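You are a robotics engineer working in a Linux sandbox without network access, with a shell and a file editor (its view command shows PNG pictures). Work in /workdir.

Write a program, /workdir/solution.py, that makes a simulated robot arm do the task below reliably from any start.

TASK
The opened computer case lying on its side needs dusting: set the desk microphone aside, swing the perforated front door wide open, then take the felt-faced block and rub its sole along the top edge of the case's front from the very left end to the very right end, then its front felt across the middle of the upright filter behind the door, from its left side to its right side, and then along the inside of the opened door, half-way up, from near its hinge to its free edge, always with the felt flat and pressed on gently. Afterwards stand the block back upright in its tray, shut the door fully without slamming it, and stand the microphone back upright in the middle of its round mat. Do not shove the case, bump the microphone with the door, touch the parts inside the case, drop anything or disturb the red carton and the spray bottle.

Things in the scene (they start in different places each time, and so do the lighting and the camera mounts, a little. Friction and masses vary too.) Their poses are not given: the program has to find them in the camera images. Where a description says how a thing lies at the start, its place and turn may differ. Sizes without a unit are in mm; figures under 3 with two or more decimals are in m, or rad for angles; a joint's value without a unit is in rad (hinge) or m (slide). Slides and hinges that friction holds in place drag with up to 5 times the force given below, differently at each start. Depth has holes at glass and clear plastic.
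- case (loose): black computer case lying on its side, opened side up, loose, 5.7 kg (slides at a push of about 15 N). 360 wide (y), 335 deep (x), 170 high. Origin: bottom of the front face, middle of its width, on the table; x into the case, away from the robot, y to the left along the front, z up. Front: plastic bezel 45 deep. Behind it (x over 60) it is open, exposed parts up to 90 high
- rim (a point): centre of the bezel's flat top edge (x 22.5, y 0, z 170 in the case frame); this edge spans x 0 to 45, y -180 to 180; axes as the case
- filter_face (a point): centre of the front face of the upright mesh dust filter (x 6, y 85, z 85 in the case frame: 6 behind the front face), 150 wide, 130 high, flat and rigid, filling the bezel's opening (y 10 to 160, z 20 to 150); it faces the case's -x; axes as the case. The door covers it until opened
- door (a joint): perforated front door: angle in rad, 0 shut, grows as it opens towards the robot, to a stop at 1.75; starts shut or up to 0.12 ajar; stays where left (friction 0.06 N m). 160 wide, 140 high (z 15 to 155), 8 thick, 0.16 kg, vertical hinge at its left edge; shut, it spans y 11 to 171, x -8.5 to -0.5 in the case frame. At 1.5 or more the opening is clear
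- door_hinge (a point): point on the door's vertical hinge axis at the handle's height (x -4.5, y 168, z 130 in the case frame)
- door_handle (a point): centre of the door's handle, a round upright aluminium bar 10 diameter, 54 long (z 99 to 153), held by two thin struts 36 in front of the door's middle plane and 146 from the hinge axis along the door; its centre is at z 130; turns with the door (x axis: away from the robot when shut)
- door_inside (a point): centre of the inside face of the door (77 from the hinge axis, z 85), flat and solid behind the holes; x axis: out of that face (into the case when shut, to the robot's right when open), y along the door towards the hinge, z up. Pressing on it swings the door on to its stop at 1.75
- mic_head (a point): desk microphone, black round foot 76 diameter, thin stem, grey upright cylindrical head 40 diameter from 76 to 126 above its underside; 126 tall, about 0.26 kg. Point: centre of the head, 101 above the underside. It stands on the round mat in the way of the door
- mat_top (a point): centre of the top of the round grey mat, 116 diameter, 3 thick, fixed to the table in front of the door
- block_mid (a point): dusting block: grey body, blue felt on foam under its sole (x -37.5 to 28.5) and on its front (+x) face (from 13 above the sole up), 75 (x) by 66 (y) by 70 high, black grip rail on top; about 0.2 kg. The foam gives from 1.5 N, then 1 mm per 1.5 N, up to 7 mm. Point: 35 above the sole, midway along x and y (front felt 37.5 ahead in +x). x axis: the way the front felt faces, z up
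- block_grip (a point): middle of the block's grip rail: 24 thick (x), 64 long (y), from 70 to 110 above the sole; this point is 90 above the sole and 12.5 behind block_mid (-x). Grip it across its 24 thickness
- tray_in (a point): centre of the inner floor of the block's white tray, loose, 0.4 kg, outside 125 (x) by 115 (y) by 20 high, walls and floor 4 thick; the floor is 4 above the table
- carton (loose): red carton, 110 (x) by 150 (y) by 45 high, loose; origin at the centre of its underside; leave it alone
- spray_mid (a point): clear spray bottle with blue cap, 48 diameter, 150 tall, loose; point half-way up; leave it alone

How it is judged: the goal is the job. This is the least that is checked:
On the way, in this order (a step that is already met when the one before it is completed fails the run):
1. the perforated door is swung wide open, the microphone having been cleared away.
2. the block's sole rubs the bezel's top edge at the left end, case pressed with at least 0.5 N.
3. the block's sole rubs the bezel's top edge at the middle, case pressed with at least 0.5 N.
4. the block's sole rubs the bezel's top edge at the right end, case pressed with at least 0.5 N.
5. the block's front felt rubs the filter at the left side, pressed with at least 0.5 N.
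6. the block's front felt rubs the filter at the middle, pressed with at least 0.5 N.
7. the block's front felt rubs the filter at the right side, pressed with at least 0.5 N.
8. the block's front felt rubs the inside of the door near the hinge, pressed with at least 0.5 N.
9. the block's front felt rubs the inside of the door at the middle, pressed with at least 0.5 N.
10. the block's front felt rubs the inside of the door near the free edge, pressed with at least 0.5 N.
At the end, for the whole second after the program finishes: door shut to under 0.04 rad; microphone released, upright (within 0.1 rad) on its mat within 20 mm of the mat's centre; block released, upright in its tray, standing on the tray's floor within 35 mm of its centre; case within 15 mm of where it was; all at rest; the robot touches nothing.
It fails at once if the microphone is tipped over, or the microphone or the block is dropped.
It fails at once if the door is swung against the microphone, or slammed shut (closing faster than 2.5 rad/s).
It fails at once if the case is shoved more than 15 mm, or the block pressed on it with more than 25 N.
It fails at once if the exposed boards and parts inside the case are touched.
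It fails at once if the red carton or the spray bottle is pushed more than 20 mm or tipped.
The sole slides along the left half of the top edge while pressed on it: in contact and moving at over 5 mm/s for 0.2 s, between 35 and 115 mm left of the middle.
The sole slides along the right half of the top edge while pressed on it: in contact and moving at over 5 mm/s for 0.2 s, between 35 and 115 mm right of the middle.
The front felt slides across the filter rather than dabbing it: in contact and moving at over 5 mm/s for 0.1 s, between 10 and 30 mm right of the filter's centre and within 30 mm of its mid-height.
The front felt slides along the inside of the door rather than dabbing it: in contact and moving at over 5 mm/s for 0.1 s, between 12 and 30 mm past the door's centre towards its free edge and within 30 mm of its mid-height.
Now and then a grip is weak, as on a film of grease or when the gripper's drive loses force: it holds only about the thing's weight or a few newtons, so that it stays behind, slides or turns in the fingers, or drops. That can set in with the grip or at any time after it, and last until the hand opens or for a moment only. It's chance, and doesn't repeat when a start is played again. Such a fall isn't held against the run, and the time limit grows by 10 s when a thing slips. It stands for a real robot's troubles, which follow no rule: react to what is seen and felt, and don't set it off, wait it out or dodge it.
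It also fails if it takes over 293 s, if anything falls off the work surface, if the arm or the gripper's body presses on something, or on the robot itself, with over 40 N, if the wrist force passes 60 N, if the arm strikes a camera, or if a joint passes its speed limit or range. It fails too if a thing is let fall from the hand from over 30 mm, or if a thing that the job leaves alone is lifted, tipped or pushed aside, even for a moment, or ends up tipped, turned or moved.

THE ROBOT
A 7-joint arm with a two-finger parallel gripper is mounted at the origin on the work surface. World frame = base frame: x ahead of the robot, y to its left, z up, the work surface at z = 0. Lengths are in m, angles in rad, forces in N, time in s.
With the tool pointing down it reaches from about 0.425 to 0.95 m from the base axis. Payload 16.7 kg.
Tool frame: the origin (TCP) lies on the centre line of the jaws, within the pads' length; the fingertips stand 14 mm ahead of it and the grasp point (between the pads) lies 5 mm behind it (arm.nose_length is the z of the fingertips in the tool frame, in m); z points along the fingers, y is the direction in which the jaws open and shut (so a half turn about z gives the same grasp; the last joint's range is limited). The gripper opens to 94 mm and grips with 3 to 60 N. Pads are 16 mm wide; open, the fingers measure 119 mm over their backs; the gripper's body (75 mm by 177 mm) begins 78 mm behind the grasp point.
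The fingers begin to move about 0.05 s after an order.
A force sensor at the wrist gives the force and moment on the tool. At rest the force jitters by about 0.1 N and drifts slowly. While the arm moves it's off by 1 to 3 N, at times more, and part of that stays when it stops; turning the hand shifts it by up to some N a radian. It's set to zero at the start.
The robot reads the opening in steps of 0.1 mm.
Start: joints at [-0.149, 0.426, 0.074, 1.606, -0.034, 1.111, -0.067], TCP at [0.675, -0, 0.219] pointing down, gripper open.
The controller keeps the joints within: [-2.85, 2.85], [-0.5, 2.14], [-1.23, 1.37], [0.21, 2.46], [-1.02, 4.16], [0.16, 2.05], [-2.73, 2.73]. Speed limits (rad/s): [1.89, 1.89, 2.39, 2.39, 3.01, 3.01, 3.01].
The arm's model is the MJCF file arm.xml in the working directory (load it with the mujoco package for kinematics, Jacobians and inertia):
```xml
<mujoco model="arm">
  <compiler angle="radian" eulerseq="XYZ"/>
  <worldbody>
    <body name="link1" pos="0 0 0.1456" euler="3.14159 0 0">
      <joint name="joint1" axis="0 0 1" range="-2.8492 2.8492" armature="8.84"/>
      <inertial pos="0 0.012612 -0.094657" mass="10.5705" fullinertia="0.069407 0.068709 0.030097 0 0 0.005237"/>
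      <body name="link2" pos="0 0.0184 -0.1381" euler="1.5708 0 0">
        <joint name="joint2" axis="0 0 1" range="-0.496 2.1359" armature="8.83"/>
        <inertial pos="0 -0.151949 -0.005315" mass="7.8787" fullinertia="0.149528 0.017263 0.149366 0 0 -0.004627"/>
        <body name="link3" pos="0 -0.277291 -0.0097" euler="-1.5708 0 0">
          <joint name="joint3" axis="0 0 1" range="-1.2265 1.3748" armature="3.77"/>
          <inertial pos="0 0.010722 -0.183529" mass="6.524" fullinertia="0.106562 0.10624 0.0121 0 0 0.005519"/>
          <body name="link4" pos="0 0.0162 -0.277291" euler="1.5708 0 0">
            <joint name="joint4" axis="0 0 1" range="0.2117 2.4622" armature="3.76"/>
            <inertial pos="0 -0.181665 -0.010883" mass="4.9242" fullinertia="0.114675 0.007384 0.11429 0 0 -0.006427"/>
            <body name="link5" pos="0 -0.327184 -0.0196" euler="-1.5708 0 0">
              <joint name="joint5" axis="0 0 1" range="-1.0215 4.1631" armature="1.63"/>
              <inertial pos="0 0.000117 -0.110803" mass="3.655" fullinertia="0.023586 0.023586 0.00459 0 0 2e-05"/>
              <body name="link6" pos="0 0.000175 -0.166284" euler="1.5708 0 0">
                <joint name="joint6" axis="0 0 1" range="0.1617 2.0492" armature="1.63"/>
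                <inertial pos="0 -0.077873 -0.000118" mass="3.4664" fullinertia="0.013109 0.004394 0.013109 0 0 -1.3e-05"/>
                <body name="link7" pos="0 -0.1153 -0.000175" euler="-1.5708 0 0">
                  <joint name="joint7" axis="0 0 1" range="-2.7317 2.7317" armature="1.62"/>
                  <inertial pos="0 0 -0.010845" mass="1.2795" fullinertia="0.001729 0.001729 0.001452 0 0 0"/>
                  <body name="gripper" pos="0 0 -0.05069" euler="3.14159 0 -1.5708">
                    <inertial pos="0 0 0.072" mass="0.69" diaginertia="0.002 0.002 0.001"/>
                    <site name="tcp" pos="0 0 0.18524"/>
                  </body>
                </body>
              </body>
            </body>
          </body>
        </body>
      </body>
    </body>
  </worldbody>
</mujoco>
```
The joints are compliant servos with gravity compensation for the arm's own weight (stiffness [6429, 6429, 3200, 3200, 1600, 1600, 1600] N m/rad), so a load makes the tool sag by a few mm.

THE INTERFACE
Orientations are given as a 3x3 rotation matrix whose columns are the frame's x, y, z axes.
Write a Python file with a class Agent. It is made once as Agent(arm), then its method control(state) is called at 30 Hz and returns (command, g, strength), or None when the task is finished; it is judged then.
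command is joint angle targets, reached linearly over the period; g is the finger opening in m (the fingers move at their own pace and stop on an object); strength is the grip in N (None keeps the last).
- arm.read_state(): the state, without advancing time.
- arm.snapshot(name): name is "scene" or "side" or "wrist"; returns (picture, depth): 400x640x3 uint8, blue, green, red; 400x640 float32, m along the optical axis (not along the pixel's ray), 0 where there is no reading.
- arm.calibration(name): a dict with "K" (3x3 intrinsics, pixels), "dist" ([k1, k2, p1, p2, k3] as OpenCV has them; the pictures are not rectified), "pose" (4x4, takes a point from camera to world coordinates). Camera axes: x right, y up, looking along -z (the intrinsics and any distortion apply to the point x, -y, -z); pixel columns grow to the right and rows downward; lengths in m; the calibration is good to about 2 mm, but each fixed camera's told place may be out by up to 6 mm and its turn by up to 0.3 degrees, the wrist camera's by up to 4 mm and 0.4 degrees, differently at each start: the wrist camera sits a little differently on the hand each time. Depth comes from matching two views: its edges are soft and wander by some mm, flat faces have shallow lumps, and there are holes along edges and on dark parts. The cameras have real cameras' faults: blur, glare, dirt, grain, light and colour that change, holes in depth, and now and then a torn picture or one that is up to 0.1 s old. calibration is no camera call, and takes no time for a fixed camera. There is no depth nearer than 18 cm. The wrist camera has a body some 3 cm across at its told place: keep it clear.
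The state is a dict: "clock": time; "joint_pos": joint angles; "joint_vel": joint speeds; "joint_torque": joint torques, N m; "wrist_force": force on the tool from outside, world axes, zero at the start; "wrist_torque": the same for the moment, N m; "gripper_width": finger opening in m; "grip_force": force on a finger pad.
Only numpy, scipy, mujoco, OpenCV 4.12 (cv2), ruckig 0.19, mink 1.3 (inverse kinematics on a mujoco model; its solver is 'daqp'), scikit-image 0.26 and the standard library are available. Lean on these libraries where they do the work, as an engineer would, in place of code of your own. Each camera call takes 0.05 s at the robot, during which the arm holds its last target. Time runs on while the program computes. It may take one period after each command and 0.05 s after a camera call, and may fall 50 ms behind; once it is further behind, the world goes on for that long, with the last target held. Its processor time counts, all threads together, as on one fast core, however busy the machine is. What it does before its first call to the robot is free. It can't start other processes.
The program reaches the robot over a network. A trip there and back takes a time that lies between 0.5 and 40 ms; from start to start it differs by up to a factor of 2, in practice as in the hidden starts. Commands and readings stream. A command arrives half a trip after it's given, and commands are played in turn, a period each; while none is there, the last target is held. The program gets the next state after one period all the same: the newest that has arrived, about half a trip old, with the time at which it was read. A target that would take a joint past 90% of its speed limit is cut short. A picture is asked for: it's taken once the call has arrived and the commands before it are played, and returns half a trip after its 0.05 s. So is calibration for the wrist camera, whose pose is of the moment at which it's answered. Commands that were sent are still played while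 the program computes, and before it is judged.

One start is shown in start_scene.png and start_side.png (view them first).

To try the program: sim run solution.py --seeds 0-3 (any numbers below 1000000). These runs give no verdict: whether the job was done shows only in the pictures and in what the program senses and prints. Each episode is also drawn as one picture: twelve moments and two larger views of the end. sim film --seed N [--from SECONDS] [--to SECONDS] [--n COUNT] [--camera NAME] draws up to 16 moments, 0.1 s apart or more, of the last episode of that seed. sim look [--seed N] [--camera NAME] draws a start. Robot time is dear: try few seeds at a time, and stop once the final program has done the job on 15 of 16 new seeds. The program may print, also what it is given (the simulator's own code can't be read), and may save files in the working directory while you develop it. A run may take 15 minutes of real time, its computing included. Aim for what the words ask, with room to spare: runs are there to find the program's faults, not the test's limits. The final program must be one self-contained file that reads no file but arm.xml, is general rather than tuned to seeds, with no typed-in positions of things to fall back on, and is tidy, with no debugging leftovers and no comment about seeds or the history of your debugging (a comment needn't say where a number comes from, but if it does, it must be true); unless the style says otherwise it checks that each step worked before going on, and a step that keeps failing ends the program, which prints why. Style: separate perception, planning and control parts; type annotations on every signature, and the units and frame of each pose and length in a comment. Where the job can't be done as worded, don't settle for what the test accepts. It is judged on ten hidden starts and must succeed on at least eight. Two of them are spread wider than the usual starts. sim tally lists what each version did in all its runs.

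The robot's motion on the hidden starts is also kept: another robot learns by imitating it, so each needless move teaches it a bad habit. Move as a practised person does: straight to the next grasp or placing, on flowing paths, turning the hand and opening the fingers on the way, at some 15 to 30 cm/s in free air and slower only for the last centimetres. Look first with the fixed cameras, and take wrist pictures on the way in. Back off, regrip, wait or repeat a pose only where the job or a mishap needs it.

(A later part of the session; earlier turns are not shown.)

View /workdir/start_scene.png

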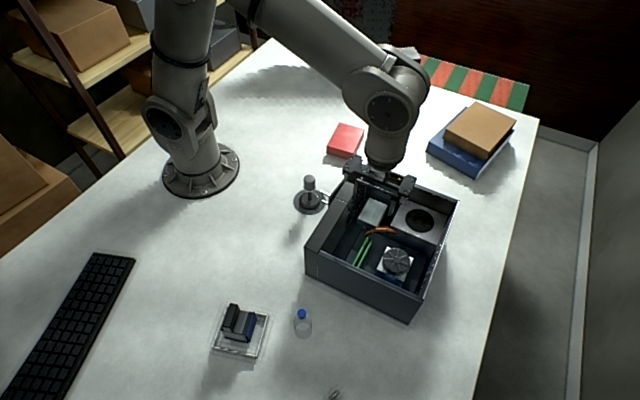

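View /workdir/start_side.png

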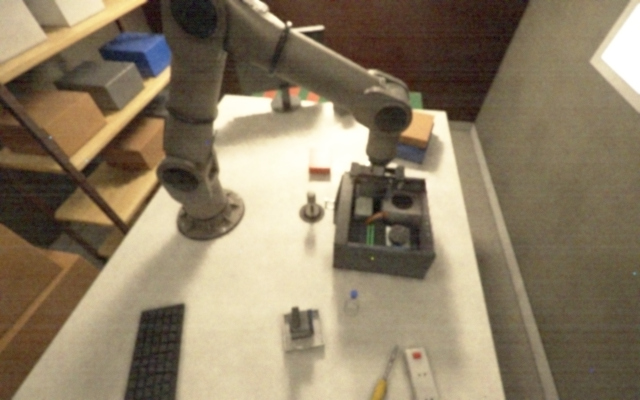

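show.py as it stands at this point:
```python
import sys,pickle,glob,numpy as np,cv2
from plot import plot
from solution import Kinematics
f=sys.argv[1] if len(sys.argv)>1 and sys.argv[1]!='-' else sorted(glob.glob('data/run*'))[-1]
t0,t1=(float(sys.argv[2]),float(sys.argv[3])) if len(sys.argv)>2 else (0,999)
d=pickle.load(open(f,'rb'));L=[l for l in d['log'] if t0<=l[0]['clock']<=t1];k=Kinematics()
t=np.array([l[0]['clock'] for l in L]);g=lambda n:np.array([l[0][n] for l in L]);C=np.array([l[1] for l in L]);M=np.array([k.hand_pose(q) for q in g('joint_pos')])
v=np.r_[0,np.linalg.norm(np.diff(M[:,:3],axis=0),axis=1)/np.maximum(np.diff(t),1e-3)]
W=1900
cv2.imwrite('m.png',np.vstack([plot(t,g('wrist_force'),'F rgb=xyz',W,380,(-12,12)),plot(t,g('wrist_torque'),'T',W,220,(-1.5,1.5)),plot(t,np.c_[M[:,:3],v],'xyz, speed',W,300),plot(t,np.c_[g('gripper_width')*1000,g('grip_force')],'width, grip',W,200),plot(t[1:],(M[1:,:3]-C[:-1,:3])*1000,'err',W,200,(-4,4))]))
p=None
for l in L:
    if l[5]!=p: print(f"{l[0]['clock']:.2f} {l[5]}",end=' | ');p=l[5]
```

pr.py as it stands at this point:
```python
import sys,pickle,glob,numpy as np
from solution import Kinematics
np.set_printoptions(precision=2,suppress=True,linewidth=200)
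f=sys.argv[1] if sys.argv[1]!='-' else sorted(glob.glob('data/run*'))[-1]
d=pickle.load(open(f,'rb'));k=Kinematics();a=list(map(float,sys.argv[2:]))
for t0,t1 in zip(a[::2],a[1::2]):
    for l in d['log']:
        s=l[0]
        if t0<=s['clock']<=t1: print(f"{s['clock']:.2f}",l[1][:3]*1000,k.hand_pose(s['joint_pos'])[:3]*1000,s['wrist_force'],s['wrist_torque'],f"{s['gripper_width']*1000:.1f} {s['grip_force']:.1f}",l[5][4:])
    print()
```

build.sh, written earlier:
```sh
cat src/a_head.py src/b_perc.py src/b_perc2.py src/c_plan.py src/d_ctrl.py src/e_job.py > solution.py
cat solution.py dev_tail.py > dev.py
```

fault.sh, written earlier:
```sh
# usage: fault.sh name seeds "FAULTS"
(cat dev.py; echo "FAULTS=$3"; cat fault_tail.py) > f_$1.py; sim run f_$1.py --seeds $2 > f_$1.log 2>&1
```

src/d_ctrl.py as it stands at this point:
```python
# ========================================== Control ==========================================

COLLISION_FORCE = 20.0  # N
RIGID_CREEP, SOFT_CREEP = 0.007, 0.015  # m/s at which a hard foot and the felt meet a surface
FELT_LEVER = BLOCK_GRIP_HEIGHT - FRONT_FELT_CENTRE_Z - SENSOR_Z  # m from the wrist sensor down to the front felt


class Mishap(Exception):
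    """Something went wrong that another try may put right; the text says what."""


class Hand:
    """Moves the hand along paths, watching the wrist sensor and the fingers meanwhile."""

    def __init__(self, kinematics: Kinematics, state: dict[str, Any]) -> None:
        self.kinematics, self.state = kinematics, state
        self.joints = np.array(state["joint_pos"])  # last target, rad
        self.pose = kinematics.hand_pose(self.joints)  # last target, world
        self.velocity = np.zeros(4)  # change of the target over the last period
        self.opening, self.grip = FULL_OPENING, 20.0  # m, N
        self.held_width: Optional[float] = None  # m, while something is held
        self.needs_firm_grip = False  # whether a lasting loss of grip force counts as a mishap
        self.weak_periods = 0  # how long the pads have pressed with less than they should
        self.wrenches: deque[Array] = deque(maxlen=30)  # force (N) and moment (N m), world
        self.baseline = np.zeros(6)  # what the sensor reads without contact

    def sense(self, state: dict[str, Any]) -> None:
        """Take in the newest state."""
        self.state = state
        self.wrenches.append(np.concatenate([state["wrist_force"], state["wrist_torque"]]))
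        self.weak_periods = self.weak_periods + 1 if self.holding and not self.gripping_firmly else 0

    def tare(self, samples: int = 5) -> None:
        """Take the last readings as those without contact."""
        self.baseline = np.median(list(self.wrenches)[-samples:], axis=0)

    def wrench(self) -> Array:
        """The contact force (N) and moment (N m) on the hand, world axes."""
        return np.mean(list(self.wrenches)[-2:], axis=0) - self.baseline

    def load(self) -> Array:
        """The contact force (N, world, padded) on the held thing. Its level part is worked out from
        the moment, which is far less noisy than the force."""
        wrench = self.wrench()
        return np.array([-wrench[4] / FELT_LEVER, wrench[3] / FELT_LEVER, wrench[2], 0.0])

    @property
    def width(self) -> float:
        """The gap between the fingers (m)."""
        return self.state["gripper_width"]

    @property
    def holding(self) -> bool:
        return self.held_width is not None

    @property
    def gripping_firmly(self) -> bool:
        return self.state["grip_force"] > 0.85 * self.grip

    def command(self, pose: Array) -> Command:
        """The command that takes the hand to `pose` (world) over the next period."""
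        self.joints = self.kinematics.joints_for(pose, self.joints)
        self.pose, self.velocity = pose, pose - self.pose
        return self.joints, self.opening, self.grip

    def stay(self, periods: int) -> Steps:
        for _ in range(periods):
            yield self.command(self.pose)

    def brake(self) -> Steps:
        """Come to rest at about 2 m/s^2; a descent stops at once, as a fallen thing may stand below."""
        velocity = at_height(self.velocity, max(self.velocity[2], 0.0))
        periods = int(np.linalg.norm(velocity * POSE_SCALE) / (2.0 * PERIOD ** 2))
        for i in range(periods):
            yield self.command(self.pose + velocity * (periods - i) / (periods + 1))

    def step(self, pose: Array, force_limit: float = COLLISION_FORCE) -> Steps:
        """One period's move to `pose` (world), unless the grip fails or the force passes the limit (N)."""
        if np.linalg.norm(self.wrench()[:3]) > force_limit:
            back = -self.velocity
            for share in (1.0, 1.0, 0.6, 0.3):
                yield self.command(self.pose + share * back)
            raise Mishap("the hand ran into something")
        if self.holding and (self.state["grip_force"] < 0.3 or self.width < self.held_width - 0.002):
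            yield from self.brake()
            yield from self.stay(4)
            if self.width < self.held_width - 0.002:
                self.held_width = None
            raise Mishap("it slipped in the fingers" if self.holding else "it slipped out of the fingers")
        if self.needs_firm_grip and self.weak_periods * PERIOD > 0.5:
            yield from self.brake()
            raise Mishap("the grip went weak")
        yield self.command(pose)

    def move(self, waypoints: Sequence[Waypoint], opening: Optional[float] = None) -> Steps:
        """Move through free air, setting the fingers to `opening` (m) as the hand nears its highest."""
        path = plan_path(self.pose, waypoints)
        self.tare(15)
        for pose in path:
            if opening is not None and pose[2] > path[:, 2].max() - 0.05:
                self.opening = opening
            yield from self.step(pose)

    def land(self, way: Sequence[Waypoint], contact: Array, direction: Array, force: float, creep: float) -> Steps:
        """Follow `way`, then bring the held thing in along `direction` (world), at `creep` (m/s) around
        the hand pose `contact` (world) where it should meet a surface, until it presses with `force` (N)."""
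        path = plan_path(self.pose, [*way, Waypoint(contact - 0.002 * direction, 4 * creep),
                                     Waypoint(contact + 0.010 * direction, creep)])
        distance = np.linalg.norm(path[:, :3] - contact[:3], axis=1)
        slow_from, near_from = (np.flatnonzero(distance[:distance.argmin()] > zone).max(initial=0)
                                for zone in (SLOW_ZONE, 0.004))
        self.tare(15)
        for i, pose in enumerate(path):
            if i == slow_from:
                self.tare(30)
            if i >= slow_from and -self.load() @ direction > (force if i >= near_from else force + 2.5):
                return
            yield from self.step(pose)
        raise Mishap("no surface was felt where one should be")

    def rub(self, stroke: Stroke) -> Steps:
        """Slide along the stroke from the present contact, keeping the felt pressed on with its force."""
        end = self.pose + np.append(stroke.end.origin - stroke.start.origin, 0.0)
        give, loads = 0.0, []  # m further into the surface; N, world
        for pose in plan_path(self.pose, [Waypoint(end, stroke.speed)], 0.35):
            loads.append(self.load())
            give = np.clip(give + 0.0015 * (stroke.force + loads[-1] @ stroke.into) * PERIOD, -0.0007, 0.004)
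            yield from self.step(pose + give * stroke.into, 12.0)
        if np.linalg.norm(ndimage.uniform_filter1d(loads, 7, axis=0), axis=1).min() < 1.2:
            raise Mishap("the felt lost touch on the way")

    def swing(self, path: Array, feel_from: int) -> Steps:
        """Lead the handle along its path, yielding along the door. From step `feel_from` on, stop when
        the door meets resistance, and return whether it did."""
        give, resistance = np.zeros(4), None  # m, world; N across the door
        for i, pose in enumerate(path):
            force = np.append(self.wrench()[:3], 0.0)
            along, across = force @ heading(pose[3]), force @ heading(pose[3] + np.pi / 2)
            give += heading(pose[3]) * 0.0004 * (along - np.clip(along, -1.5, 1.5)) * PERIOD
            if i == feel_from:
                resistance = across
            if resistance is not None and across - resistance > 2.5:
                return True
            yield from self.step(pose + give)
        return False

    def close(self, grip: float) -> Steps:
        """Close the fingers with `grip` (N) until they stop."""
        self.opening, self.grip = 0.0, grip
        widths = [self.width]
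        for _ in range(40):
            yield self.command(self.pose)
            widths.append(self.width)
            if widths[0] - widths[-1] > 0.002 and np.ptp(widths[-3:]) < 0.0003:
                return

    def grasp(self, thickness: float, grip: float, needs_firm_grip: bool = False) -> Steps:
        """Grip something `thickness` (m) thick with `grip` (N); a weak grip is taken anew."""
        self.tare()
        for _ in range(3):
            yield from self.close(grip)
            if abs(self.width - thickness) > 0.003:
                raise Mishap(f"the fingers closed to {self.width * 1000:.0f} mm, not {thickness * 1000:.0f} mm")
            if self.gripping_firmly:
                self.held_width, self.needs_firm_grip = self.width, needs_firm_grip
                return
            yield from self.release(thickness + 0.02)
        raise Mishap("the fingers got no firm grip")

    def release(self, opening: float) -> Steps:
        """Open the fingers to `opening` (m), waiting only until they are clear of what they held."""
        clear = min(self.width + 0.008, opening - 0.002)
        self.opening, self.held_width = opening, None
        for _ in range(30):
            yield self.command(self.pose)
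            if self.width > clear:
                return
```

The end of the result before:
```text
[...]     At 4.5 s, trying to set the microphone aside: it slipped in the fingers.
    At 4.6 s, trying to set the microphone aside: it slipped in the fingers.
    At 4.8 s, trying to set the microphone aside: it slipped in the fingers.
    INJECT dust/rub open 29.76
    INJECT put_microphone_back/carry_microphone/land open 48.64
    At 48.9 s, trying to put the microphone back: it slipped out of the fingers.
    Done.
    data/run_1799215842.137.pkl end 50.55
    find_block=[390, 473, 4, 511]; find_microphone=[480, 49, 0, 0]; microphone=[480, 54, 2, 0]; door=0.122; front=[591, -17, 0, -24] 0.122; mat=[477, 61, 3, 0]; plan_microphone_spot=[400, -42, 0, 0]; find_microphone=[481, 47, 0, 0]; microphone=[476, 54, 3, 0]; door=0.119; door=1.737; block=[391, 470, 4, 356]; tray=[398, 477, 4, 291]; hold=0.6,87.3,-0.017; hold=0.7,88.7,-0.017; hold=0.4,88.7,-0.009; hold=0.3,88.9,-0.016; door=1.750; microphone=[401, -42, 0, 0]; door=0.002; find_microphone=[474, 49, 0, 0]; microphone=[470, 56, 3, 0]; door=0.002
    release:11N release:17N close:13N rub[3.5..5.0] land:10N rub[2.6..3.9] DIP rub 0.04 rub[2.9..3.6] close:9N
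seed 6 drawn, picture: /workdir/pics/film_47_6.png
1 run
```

```bash
cd /workdir; python - <<'E'
s=open('src/d_ctrl.py').read()
s=s.replace('''        if self.holding and (self.state["grip_force"] < 0.3 or self.width < self.held_width - 0.002):
            yield from self.brake()
            yield from self.stay(4)
            if self.width < self.held_width - 0.002:
''','''        if self.holding and self.feels_empty:
            yield from self.brake()
            yield from self.stay(4)
            if self.feels_empty:
''').replace('''    @property
    def gripping_firmly''','''    @property
    def feels_empty(self) -> bool:
        """Whether the thing that was held seems to have left the pads."""
        return self.state["grip_force"] < 0.3 or self.width < self.held_width - 0.002

    @property
    def gripping_firmly''')
open('src/d_ctrl.py','w').write(s)
E
sh build.sh
sh fault.sh a 5 "[('dust/land',1,0.0,'open',0.55),('dust/rub',1,1.2,'open',0.6),('shut_door/swing',1,1.0,'open',0.3)]" &
sh fault.sh b 8 "[('carry_microphone/land',1,0.6,'open',0.15),('dust/rub',2,0.8,'open',0.6),('dust/rub',4,0.3,'open',0.6)]" &
wait; cat f_a.log f_b.log
```

```text
seed 5: ran (58.32 s, 0.41 s of it while the program computed)
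  peaks (forces smoothed over 0.04 s; joint_speed as a share of its limit): {'wrist_N': 8.86, 'joint_speed': 0.52}
  printed:
    INJECT dust/land open 14.98
    At 15.2 s, trying to dust the top edge: it slipped out of the fingers.
    INJECT dust/rub open 23.33
    At 23.6 s, trying to dust the top edge: it slipped out of the fingers.
    INJECT shut_door/swing open 48.31
    Done.
    data/run_1799215895.924.pkl end 56.7833
    find_block=[538, 356, 4, -90]; find_microphone=[478, 15, 0, 0]; microphone=[480, 24, 3, 0]; door=0.008; front=[601, -51, 0, -47] 0.008; mat=[485, 21, 3, 0]; plan_microphone_spot=[400, -66, 0, 0]; door=1.710; block=[538, 357, 4, -65]; tray=[543, 348, 4, -101]; find_block=[538, 356, 2, -173]; block=[538, 357, 4, -58]; find_block=None; find_block=[626, -17, 170, -28]; block=[626, -17, 170, -63]; hold=-0.2,87.0,-0.017; hold=-0.4,87.1,-0.015; hold=-0.5,87.1,-0.013; hold=-0.7,87.5,-0.013; door=1.741; microphone=[398, -66, 0, 0]; door=0.000; microphone=[484, 20, 3, 0]; door=0.002
    release:15N rub[3.6..4.7] rub[3.2..5.0] rub[3.2..3.9] rub[2.8..3.8] close:9N DIP swing 0.03 release:9N release:15N
seed 5 drawn, picture: /workdir/pics/film_49_5.png
1 run
seed 8: ran (73.03 s, 0.47 s of it while the program computed)
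  peaks (forces smoothed over 0.04 s; joint_speed as a share of its limit): {'wrist_N': 10.46, 'joint_speed': 0.48}
  printed:
    INJECT carry_microphone/land open 4.87
    At 5.2 s, trying to set the microphone aside: it slipped out of the fingers.
    INJECT dust/rub open 30.71
    At 31.3 s, trying to dust the filter: the grip went weak.
    At 36.0 s, trying to dust the filter: the grip went weak.
    INJECT dust/rub open 45.17
    At 45.8 s, trying to dust the inside of the door: the grip went weak.
    Done.
    data/run_1799215905.945.pkl end 71.5083
    find_block=[344, -293, 4, 10]; find_microphone=[460, 142, 0, 0]; microphone=[456, 148, 3, 0]; door=0.107; front=[582, 90, 0, 52] 0.107; mat=[459, 151, 3, 0]; plan_microphone_spot=[400, 46, 0, 0]; find_microphone=[425, 77, 0, 0]; microphone=[419, 83, 2, 0]; door=0.104; door=1.707; block=[343, -293, 4, -25]; tray=[351, -291, 4, 101]; hold=-0.6,87.6,-0.020; block=[458, 149, 2, 47]; block=[458, 151, 2, 46]; hold=-0.2,87.4,-0.018; block=[458, 150, 2, 1424]; hold=-0.9,87.3,-0.017; hold=-0.9,87.5,-0.020; door=1.740; microphone=[401, 48, 0, 0]; door=0.000; microphone=[459, 150, 2, 0]; door=0.000
    release:10N rub[3.4..5.0] rub[2.2..3.7] DIP rub 0.04 DIP land 0.05 DIP land 0.67 brake:10N land:12N DIP land 0.67 rub[3.4..3.7] rub[1.4..3.1] DIP rub 0.03 DIP land 0.04 rub[3.2..4.0] close:9N release:15N
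seed 8 drawn, picture: /workdir/pics/film_50_8.png
1 run
```

```bash
cd /workdir; python show.py data/run_1799215905.945.pkl 28 52 >/dev/null; python pr.py data/run_1799215905.945.pkl 35.0 36.9 | cut -c1-170
```

View /workdir/m.png

```text
35.01 [445.46 148.9   90.39] [445.09 148.73  90.02] [ 0.59  0.08 -0.31] [-0.   -0.    0.01] 42.6 0.0 attempt/dust/take_block/grasp/close
35.04 [445.46 148.9   90.39] [445.09 148.73  90.04] [ 0.33  0.14 -0.38] [-0.   -0.    0.01] 39.9 0.0 attempt/dust/take_block/grasp/close
35.08 [445.46 148.9   90.39] [445.09 148.74  90.04] [ 0.58  0.06 -0.24] [0.01 0.   0.  ] 37.4 0.0 attempt/dust/take_block/grasp/close
35.11 [445.46 148.9   90.39] [445.1  148.73  90.05] [ 0.44  0.2  -0.2 ] [ 0.   -0.01  0.01] 34.7 0.0 attempt/dust/take_block/grasp/close
35.14 [445.46 148.9   90.39] [445.1  148.73  90.05] [ 0.48 -0.05 -0.31] [ 0.01 -0.    0.  ] 32.0 0.0 attempt/dust/take_block/grasp/close
35.17 [445.46 148.9   90.39] [445.1  148.74  90.05] [ 0.45  0.15 -0.14] [ 0.01 -0.    0.  ] 29.4 0.0 attempt/dust/take_block/grasp/close
35.21 [445.46 148.9   90.39] [445.1  148.73  90.05] [ 0.36  0.27 -0.12] [-0.   -0.01  0.01] 26.8 0.0 attempt/dust/take_block/grasp/close
35.24 [445.46 148.9   90.39] [445.13 148.74  90.06] [ 0.74  0.05 -0.2 ] [-0.01 -0.14  0.01] 24.1 0.2 attempt/dust/take_block/grasp/close
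35.27 [445.46 148.9   90.39] [445.11 148.74  90.06] [ 0.33 -0.01  0.01] [ 0.03 -0.01  0.  ] 23.7 50.0 attempt/dust/take_block/grasp/close
35.31 [445.46 148.9   90.39] [445.11 148.74  90.06] [ 0.35  0.13 -0.03] [ 0.01 -0.03 -0.  ] 23.7 50.0 attempt/dust/take_block/grasp/close
35.34 [445.46 148.9   90.44] [445.11 148.74  90.06] [0.25 0.08 0.01] [ 0.   -0.02  0.01] 23.7 50.0 attempt/dust/land/step
35.38 [445.46 148.9   90.66] [445.11 148.74  90.07] [ 0.47  0.04 -0.28] [ 0.01 -0.06 -0.  ] 23.7 50.0 attempt/dust/land/step
35.41 [445.46 148.91  91.25] [445.1  148.74  90.14] [ 0.91  0.24 -0.72] [ 0.04 -0.17  0.01] 23.7 50.0 attempt/dust/land/step
35.44 [445.48 148.92  92.43] [445.07 148.72  90.41] [ 0.47 -0.01 -3.22] [ 0.    0.04 -0.01] 23.7 44.3 attempt/dust/land/step
35.48 [445.54 148.99  94.39] [444.93 148.67  91.07] [-0.04  0.19 -4.49] [-0.04  0.04  0.01] 23.8 35.8 attempt/dust/land/step
35.51 [445.74 149.18  97.27] [444.76 148.61  92.36] [ 0.15 -0.3  -5.55] [-0.06  0.08  0.01] 23.8 34.0 attempt/dust/land/step
35.54 [446.17 149.6  101.05] [444.64 148.59  94.52] [-0.09 -0.7  -5.65] [-0.1   0.11  0.01] 23.8 33.6 attempt/dust/land/step
35.58 [446.97 150.39 105.61] [444.69 148.72  97.66] [-0.78 -1.34 -6.15] [-0.14  0.16 -0.  ] 23.8 33.5 attempt/dust/land/step
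35.61 [448.28 151.68 110.67] [445.05 149.12 101.78] [-2.06 -1.98 -5.64] [-0.18  0.2   0.01] 23.8 33.5 attempt/dust/land/step
35.64 [450.22 153.58 115.86] [445.9  149.95 106.69] [-2.25 -2.68 -3.95] [-0.22  0.23  0.01] 23.8 33.5 attempt/dust/land/step
35.67 [452.86 156.17 120.8 ] [447.42 151.37 112.1 ] [-3.68 -2.61 -3.04] [-0.23  0.23  0.  ] 23.8 33.5 attempt/dust/land/step
35.71 [456.21 159.46 125.16] [449.72 153.5  117.6 ] [-3.31 -2.61 -1.69] [-0.24  0.22 -0.01] 23.8 33.5 attempt/dust/land/step
35.74 [460.23 163.41 128.69] [452.87 156.42 122.77] [-3.13 -3.11  0.5 ] [-0.23  0.2   0.  ] 23.8 33.5 attempt/dust/land/step
35.77 [464.82 167.9  131.3 ] [456.82 160.11 127.25] [-1.99 -2.85  2.23] [-0.19  0.18  0.01] 23.8 33.5 attempt/dust/land/step
35.81 [469.83 172.75 133.05] [461.49 164.52 130.77] [-1.06 -1.63  2.18] [-0.13  0.12  0.  ] 23.8 33.5 attempt/dust/land/step
35.84 [475.08 177.75 134.1 ] [466.69 169.47 133.25] [-0.53 -1.87  1.81] [-0.07  0.08  0.  ] 23.8 33.5 attempt/dust/land/step
35.88 [480.38 182.68 134.66] [472.21 174.76 134.77] [-0.27 -1.57  0.74] [0.01 0.03 0.01] 23.8 33.5 attempt/dust/land/step
35.91 [485.56 187.32 134.9 ] [477.81 180.13 135.51] [ 1.63  0.9  -0.74] [ 0.09 -0.03  0.01] 23.8 33.5 attempt/dust/land/step
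35.94 [490.49 191.51 134.98] [483.32 185.32 135.72] [ 1.87  1.   -1.27] [ 0.14 -0.05 -0.  ] 23.8 33.5 attempt/dust/land/step
35.98 [493.78 194.31 135.03] [488.55 190.1  135.61] [ 2.64  2.37 -2.42] [ 0.19 -0.07 -0.  ] 23.8 33.5 attempt/dust/land/step/brake
36.01 [495.43 195.71 135.06] [493.25 194.25 135.39] [ 7.83  6.03 -2.57] [ 0.39 -0.55 -0.02] 23.8 33.5 attempt/dust/land/step/brake
36.04 [495.39 195.68 135.05] [496.28 196.99 135.2 ] [ 7.73  6.32 -2.37] [ 0.41 -0.57 -0.03] 23.8 33.5 attempt/dust/recover_block/stand_block/land/step
36.08 [495.24 195.54 134.98] [497.43 198.1  135.03] [ 7.46  6.25 -2.44] [ 0.42 -0.57 -0.03] 23.8 33.5 attempt/dust/recover_block/stand_block/land/step
36.11 [494.83 195.15 134.81] [496.88 197.68 134.81] [ 0.52  1.85 -2.04] [ 0.1  -0.02 -0.01] 23.8 33.5 attempt/dust/recover_block/stand_block/land/step
36.14 [494.   194.38 134.48] [495.98 196.82 134.49] [ 0.26  0.62 -2.61] [ 0.07 -0.03 -0.  ] 23.8 33.5 attempt/dust/recover_block/stand_block/land/step
36.17 [492.62 193.08 133.91] [494.97 195.82 134.14] [ 1.42  1.21 -1.81] [ 0.11 -0.09 -0.01] 23.8 33.5 attempt/dust/recover_block/stand_block/land/step
36.21 [490.56 191.15 133.06] [493.71 194.61 133.68] [ 2.36  2.4  -1.23] [ 0.18 -0.15 -0.01] 23.8 33.5 attempt/dust/recover_block/stand_block/land/step
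36.24 [487.76 188.53 131.91] [492.   192.98 133.03] [ 3.17  2.27 -0.28] [ 0.24 -0.2  -0.01] 23.8 33.5 attempt/dust/recover_block/stand_block/land/step
36.27 [484.24 185.23 130.46] [489.63 190.75 132.11] [ 3.51  2.77 -0.6 ] [ 0.27 -0.23  0.  ] 23.8 33.5 attempt/dust/recover_block/stand_block/land/step
36.31 [480.08 181.33 128.71] [486.52 187.83 130.86] [ 3.46  3.15 -0.27] [ 0.26 -0.21 -0.  ] 23.8 33.5 attempt/dust/recover_block/stand_block/land/step
36.34 [475.47 177.   126.68] [482.65 184.2  129.29] [ 3.2   3.71 -0.97] [ 0.24 -0.19  0.  ] 23.8 33.5 attempt/dust/recover_block/stand_block/land/step
36.38 [470.64 172.47 124.41] [478.11 179.94 127.39] [ 2.96  2.7  -0.82] [ 0.18 -0.13  0.  ] 23.8 33.5 attempt/dust/recover_block/stand_block/land/step
36.41 [465.87 168.01 121.93] [473.13 175.24 125.2 ] [ 1.13  0.51 -0.9 ] [ 0.1  -0.03 -0.  ] 23.8 33.5 attempt/dust/recover_block/stand_block/land/step
36.44 [461.43 163.84 119.31] [467.97 170.36 122.75] [-1.24 -1.08 -1.57] [ 0.01  0.05 -0.01] 23.8 33.5 attempt/dust/recover_block/stand_block/land/step
36.48 [457.53 160.18 116.58] [462.94 165.6  120.12] [-0.97 -0.62 -1.73] [-0.09  0.13 -0.  ] 23.8 33.5 attempt/dust/recover_block/stand_block/land/step
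36.51 [454.26 157.12 113.79] [458.34 161.23 117.35] [-2.48 -1.76 -2.73] [-0.17  0.2   0.01] 23.8 33.5 attempt/dust/recover_block/stand_block/land/step
36.54 [451.67 154.69 111.  ] [454.38 157.48 114.51] [-2.75 -2.7  -1.78] [-0.21  0.23  0.01] 23.8 33.5 attempt/dust/recover_block/stand_block/land/step
36.58 [449.74 152.88 108.26] [451.19 154.45 111.66] [-3.16 -3.25 -1.66] [-0.24  0.24  0.01] 23.8 33.5 attempt/dust/recover_block/stand_block/land/step
36.61 [448.41 151.63 105.61] [448.79 152.16 108.83] [-2.88 -3.   -1.46] [-0.24  0.22 -0.01] 23.8 33.5 attempt/dust/recover_block/stand_block/land/step
36.64 [447.55 150.83 103.12] [447.12 150.57 106.09] [-2.82 -2.48 -2.18] [-0.2   0.21  0.01] 23.8 33.5 attempt/dust/recover_block/stand_block/land/step
36.67 [447.05 150.36 100.84] [446.09 149.59 103.48] [-2.04 -2.55 -2.48] [-0.17  0.16  0.02] 23.8 33.5 attempt/dust/recover_block/stand_block/land/step
36.71 [446.79 150.12  98.8 ] [445.55 149.09 101.06] [-1.25 -1.37 -2.64] [-0.15  0.14  0.  ] 23.8 33.5 attempt/dust/recover_block/stand_block/land/step
36.74 [446.67 150.    97.03] [445.35 148.92  98.86] [-0.46 -0.79 -2.72] [-0.1   0.1   0.01] 23.8 33.5 attempt/dust/recover_block/stand_block/land/step
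36.77 [446.62 149.95  95.5 ] [445.35 148.95  96.93] [-0.39 -1.01 -3.16] [-0.05  0.07 -0.  ] 23.8 33.5 attempt/dust/recover_block/stand_block/land/step
36.81 [446.6  149.94  94.21] [445.45 149.07  95.26] [-0.13  0.14 -3.07] [-0.03  0.04 -0.01] 23.8 33.5 attempt/dust/recover_block/stand_block/land/step
36.84 [446.59 149.93  93.13] [445.56 149.2   93.85] [-0.6  -0.02 -3.23] [-0.02  0.04  0.  ] 23.8 33.5 attempt/dust/recover_block/stand_block/land/step
36.88 [446.59 149.93  92.24] [445.66 149.32  92.68] [-0.38  0.08 -2.73] [-0.02  0.03 -0.02] 23.8 33.5 attempt/dust/recover_block/stand_block/land/step
```

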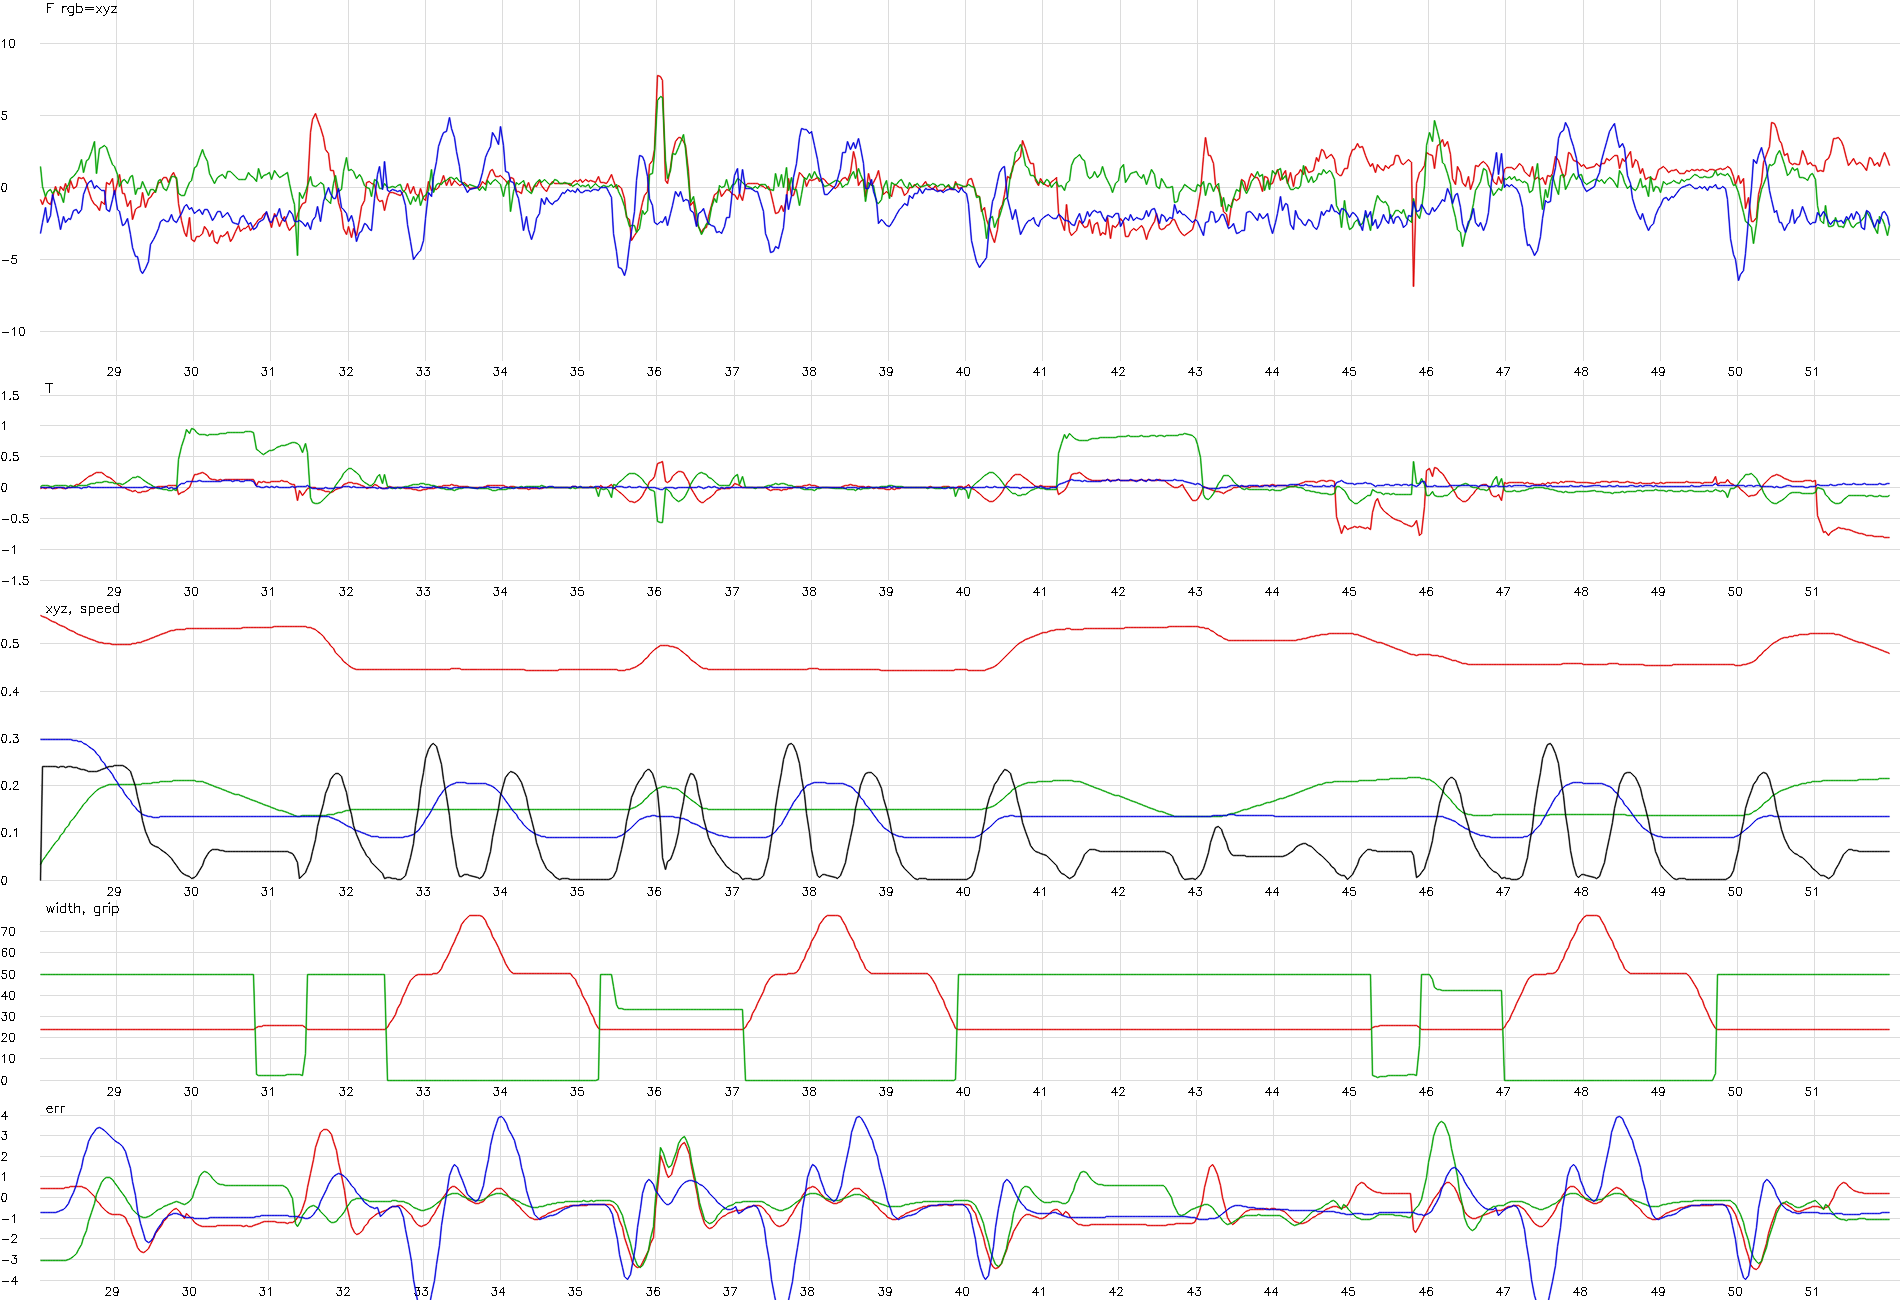

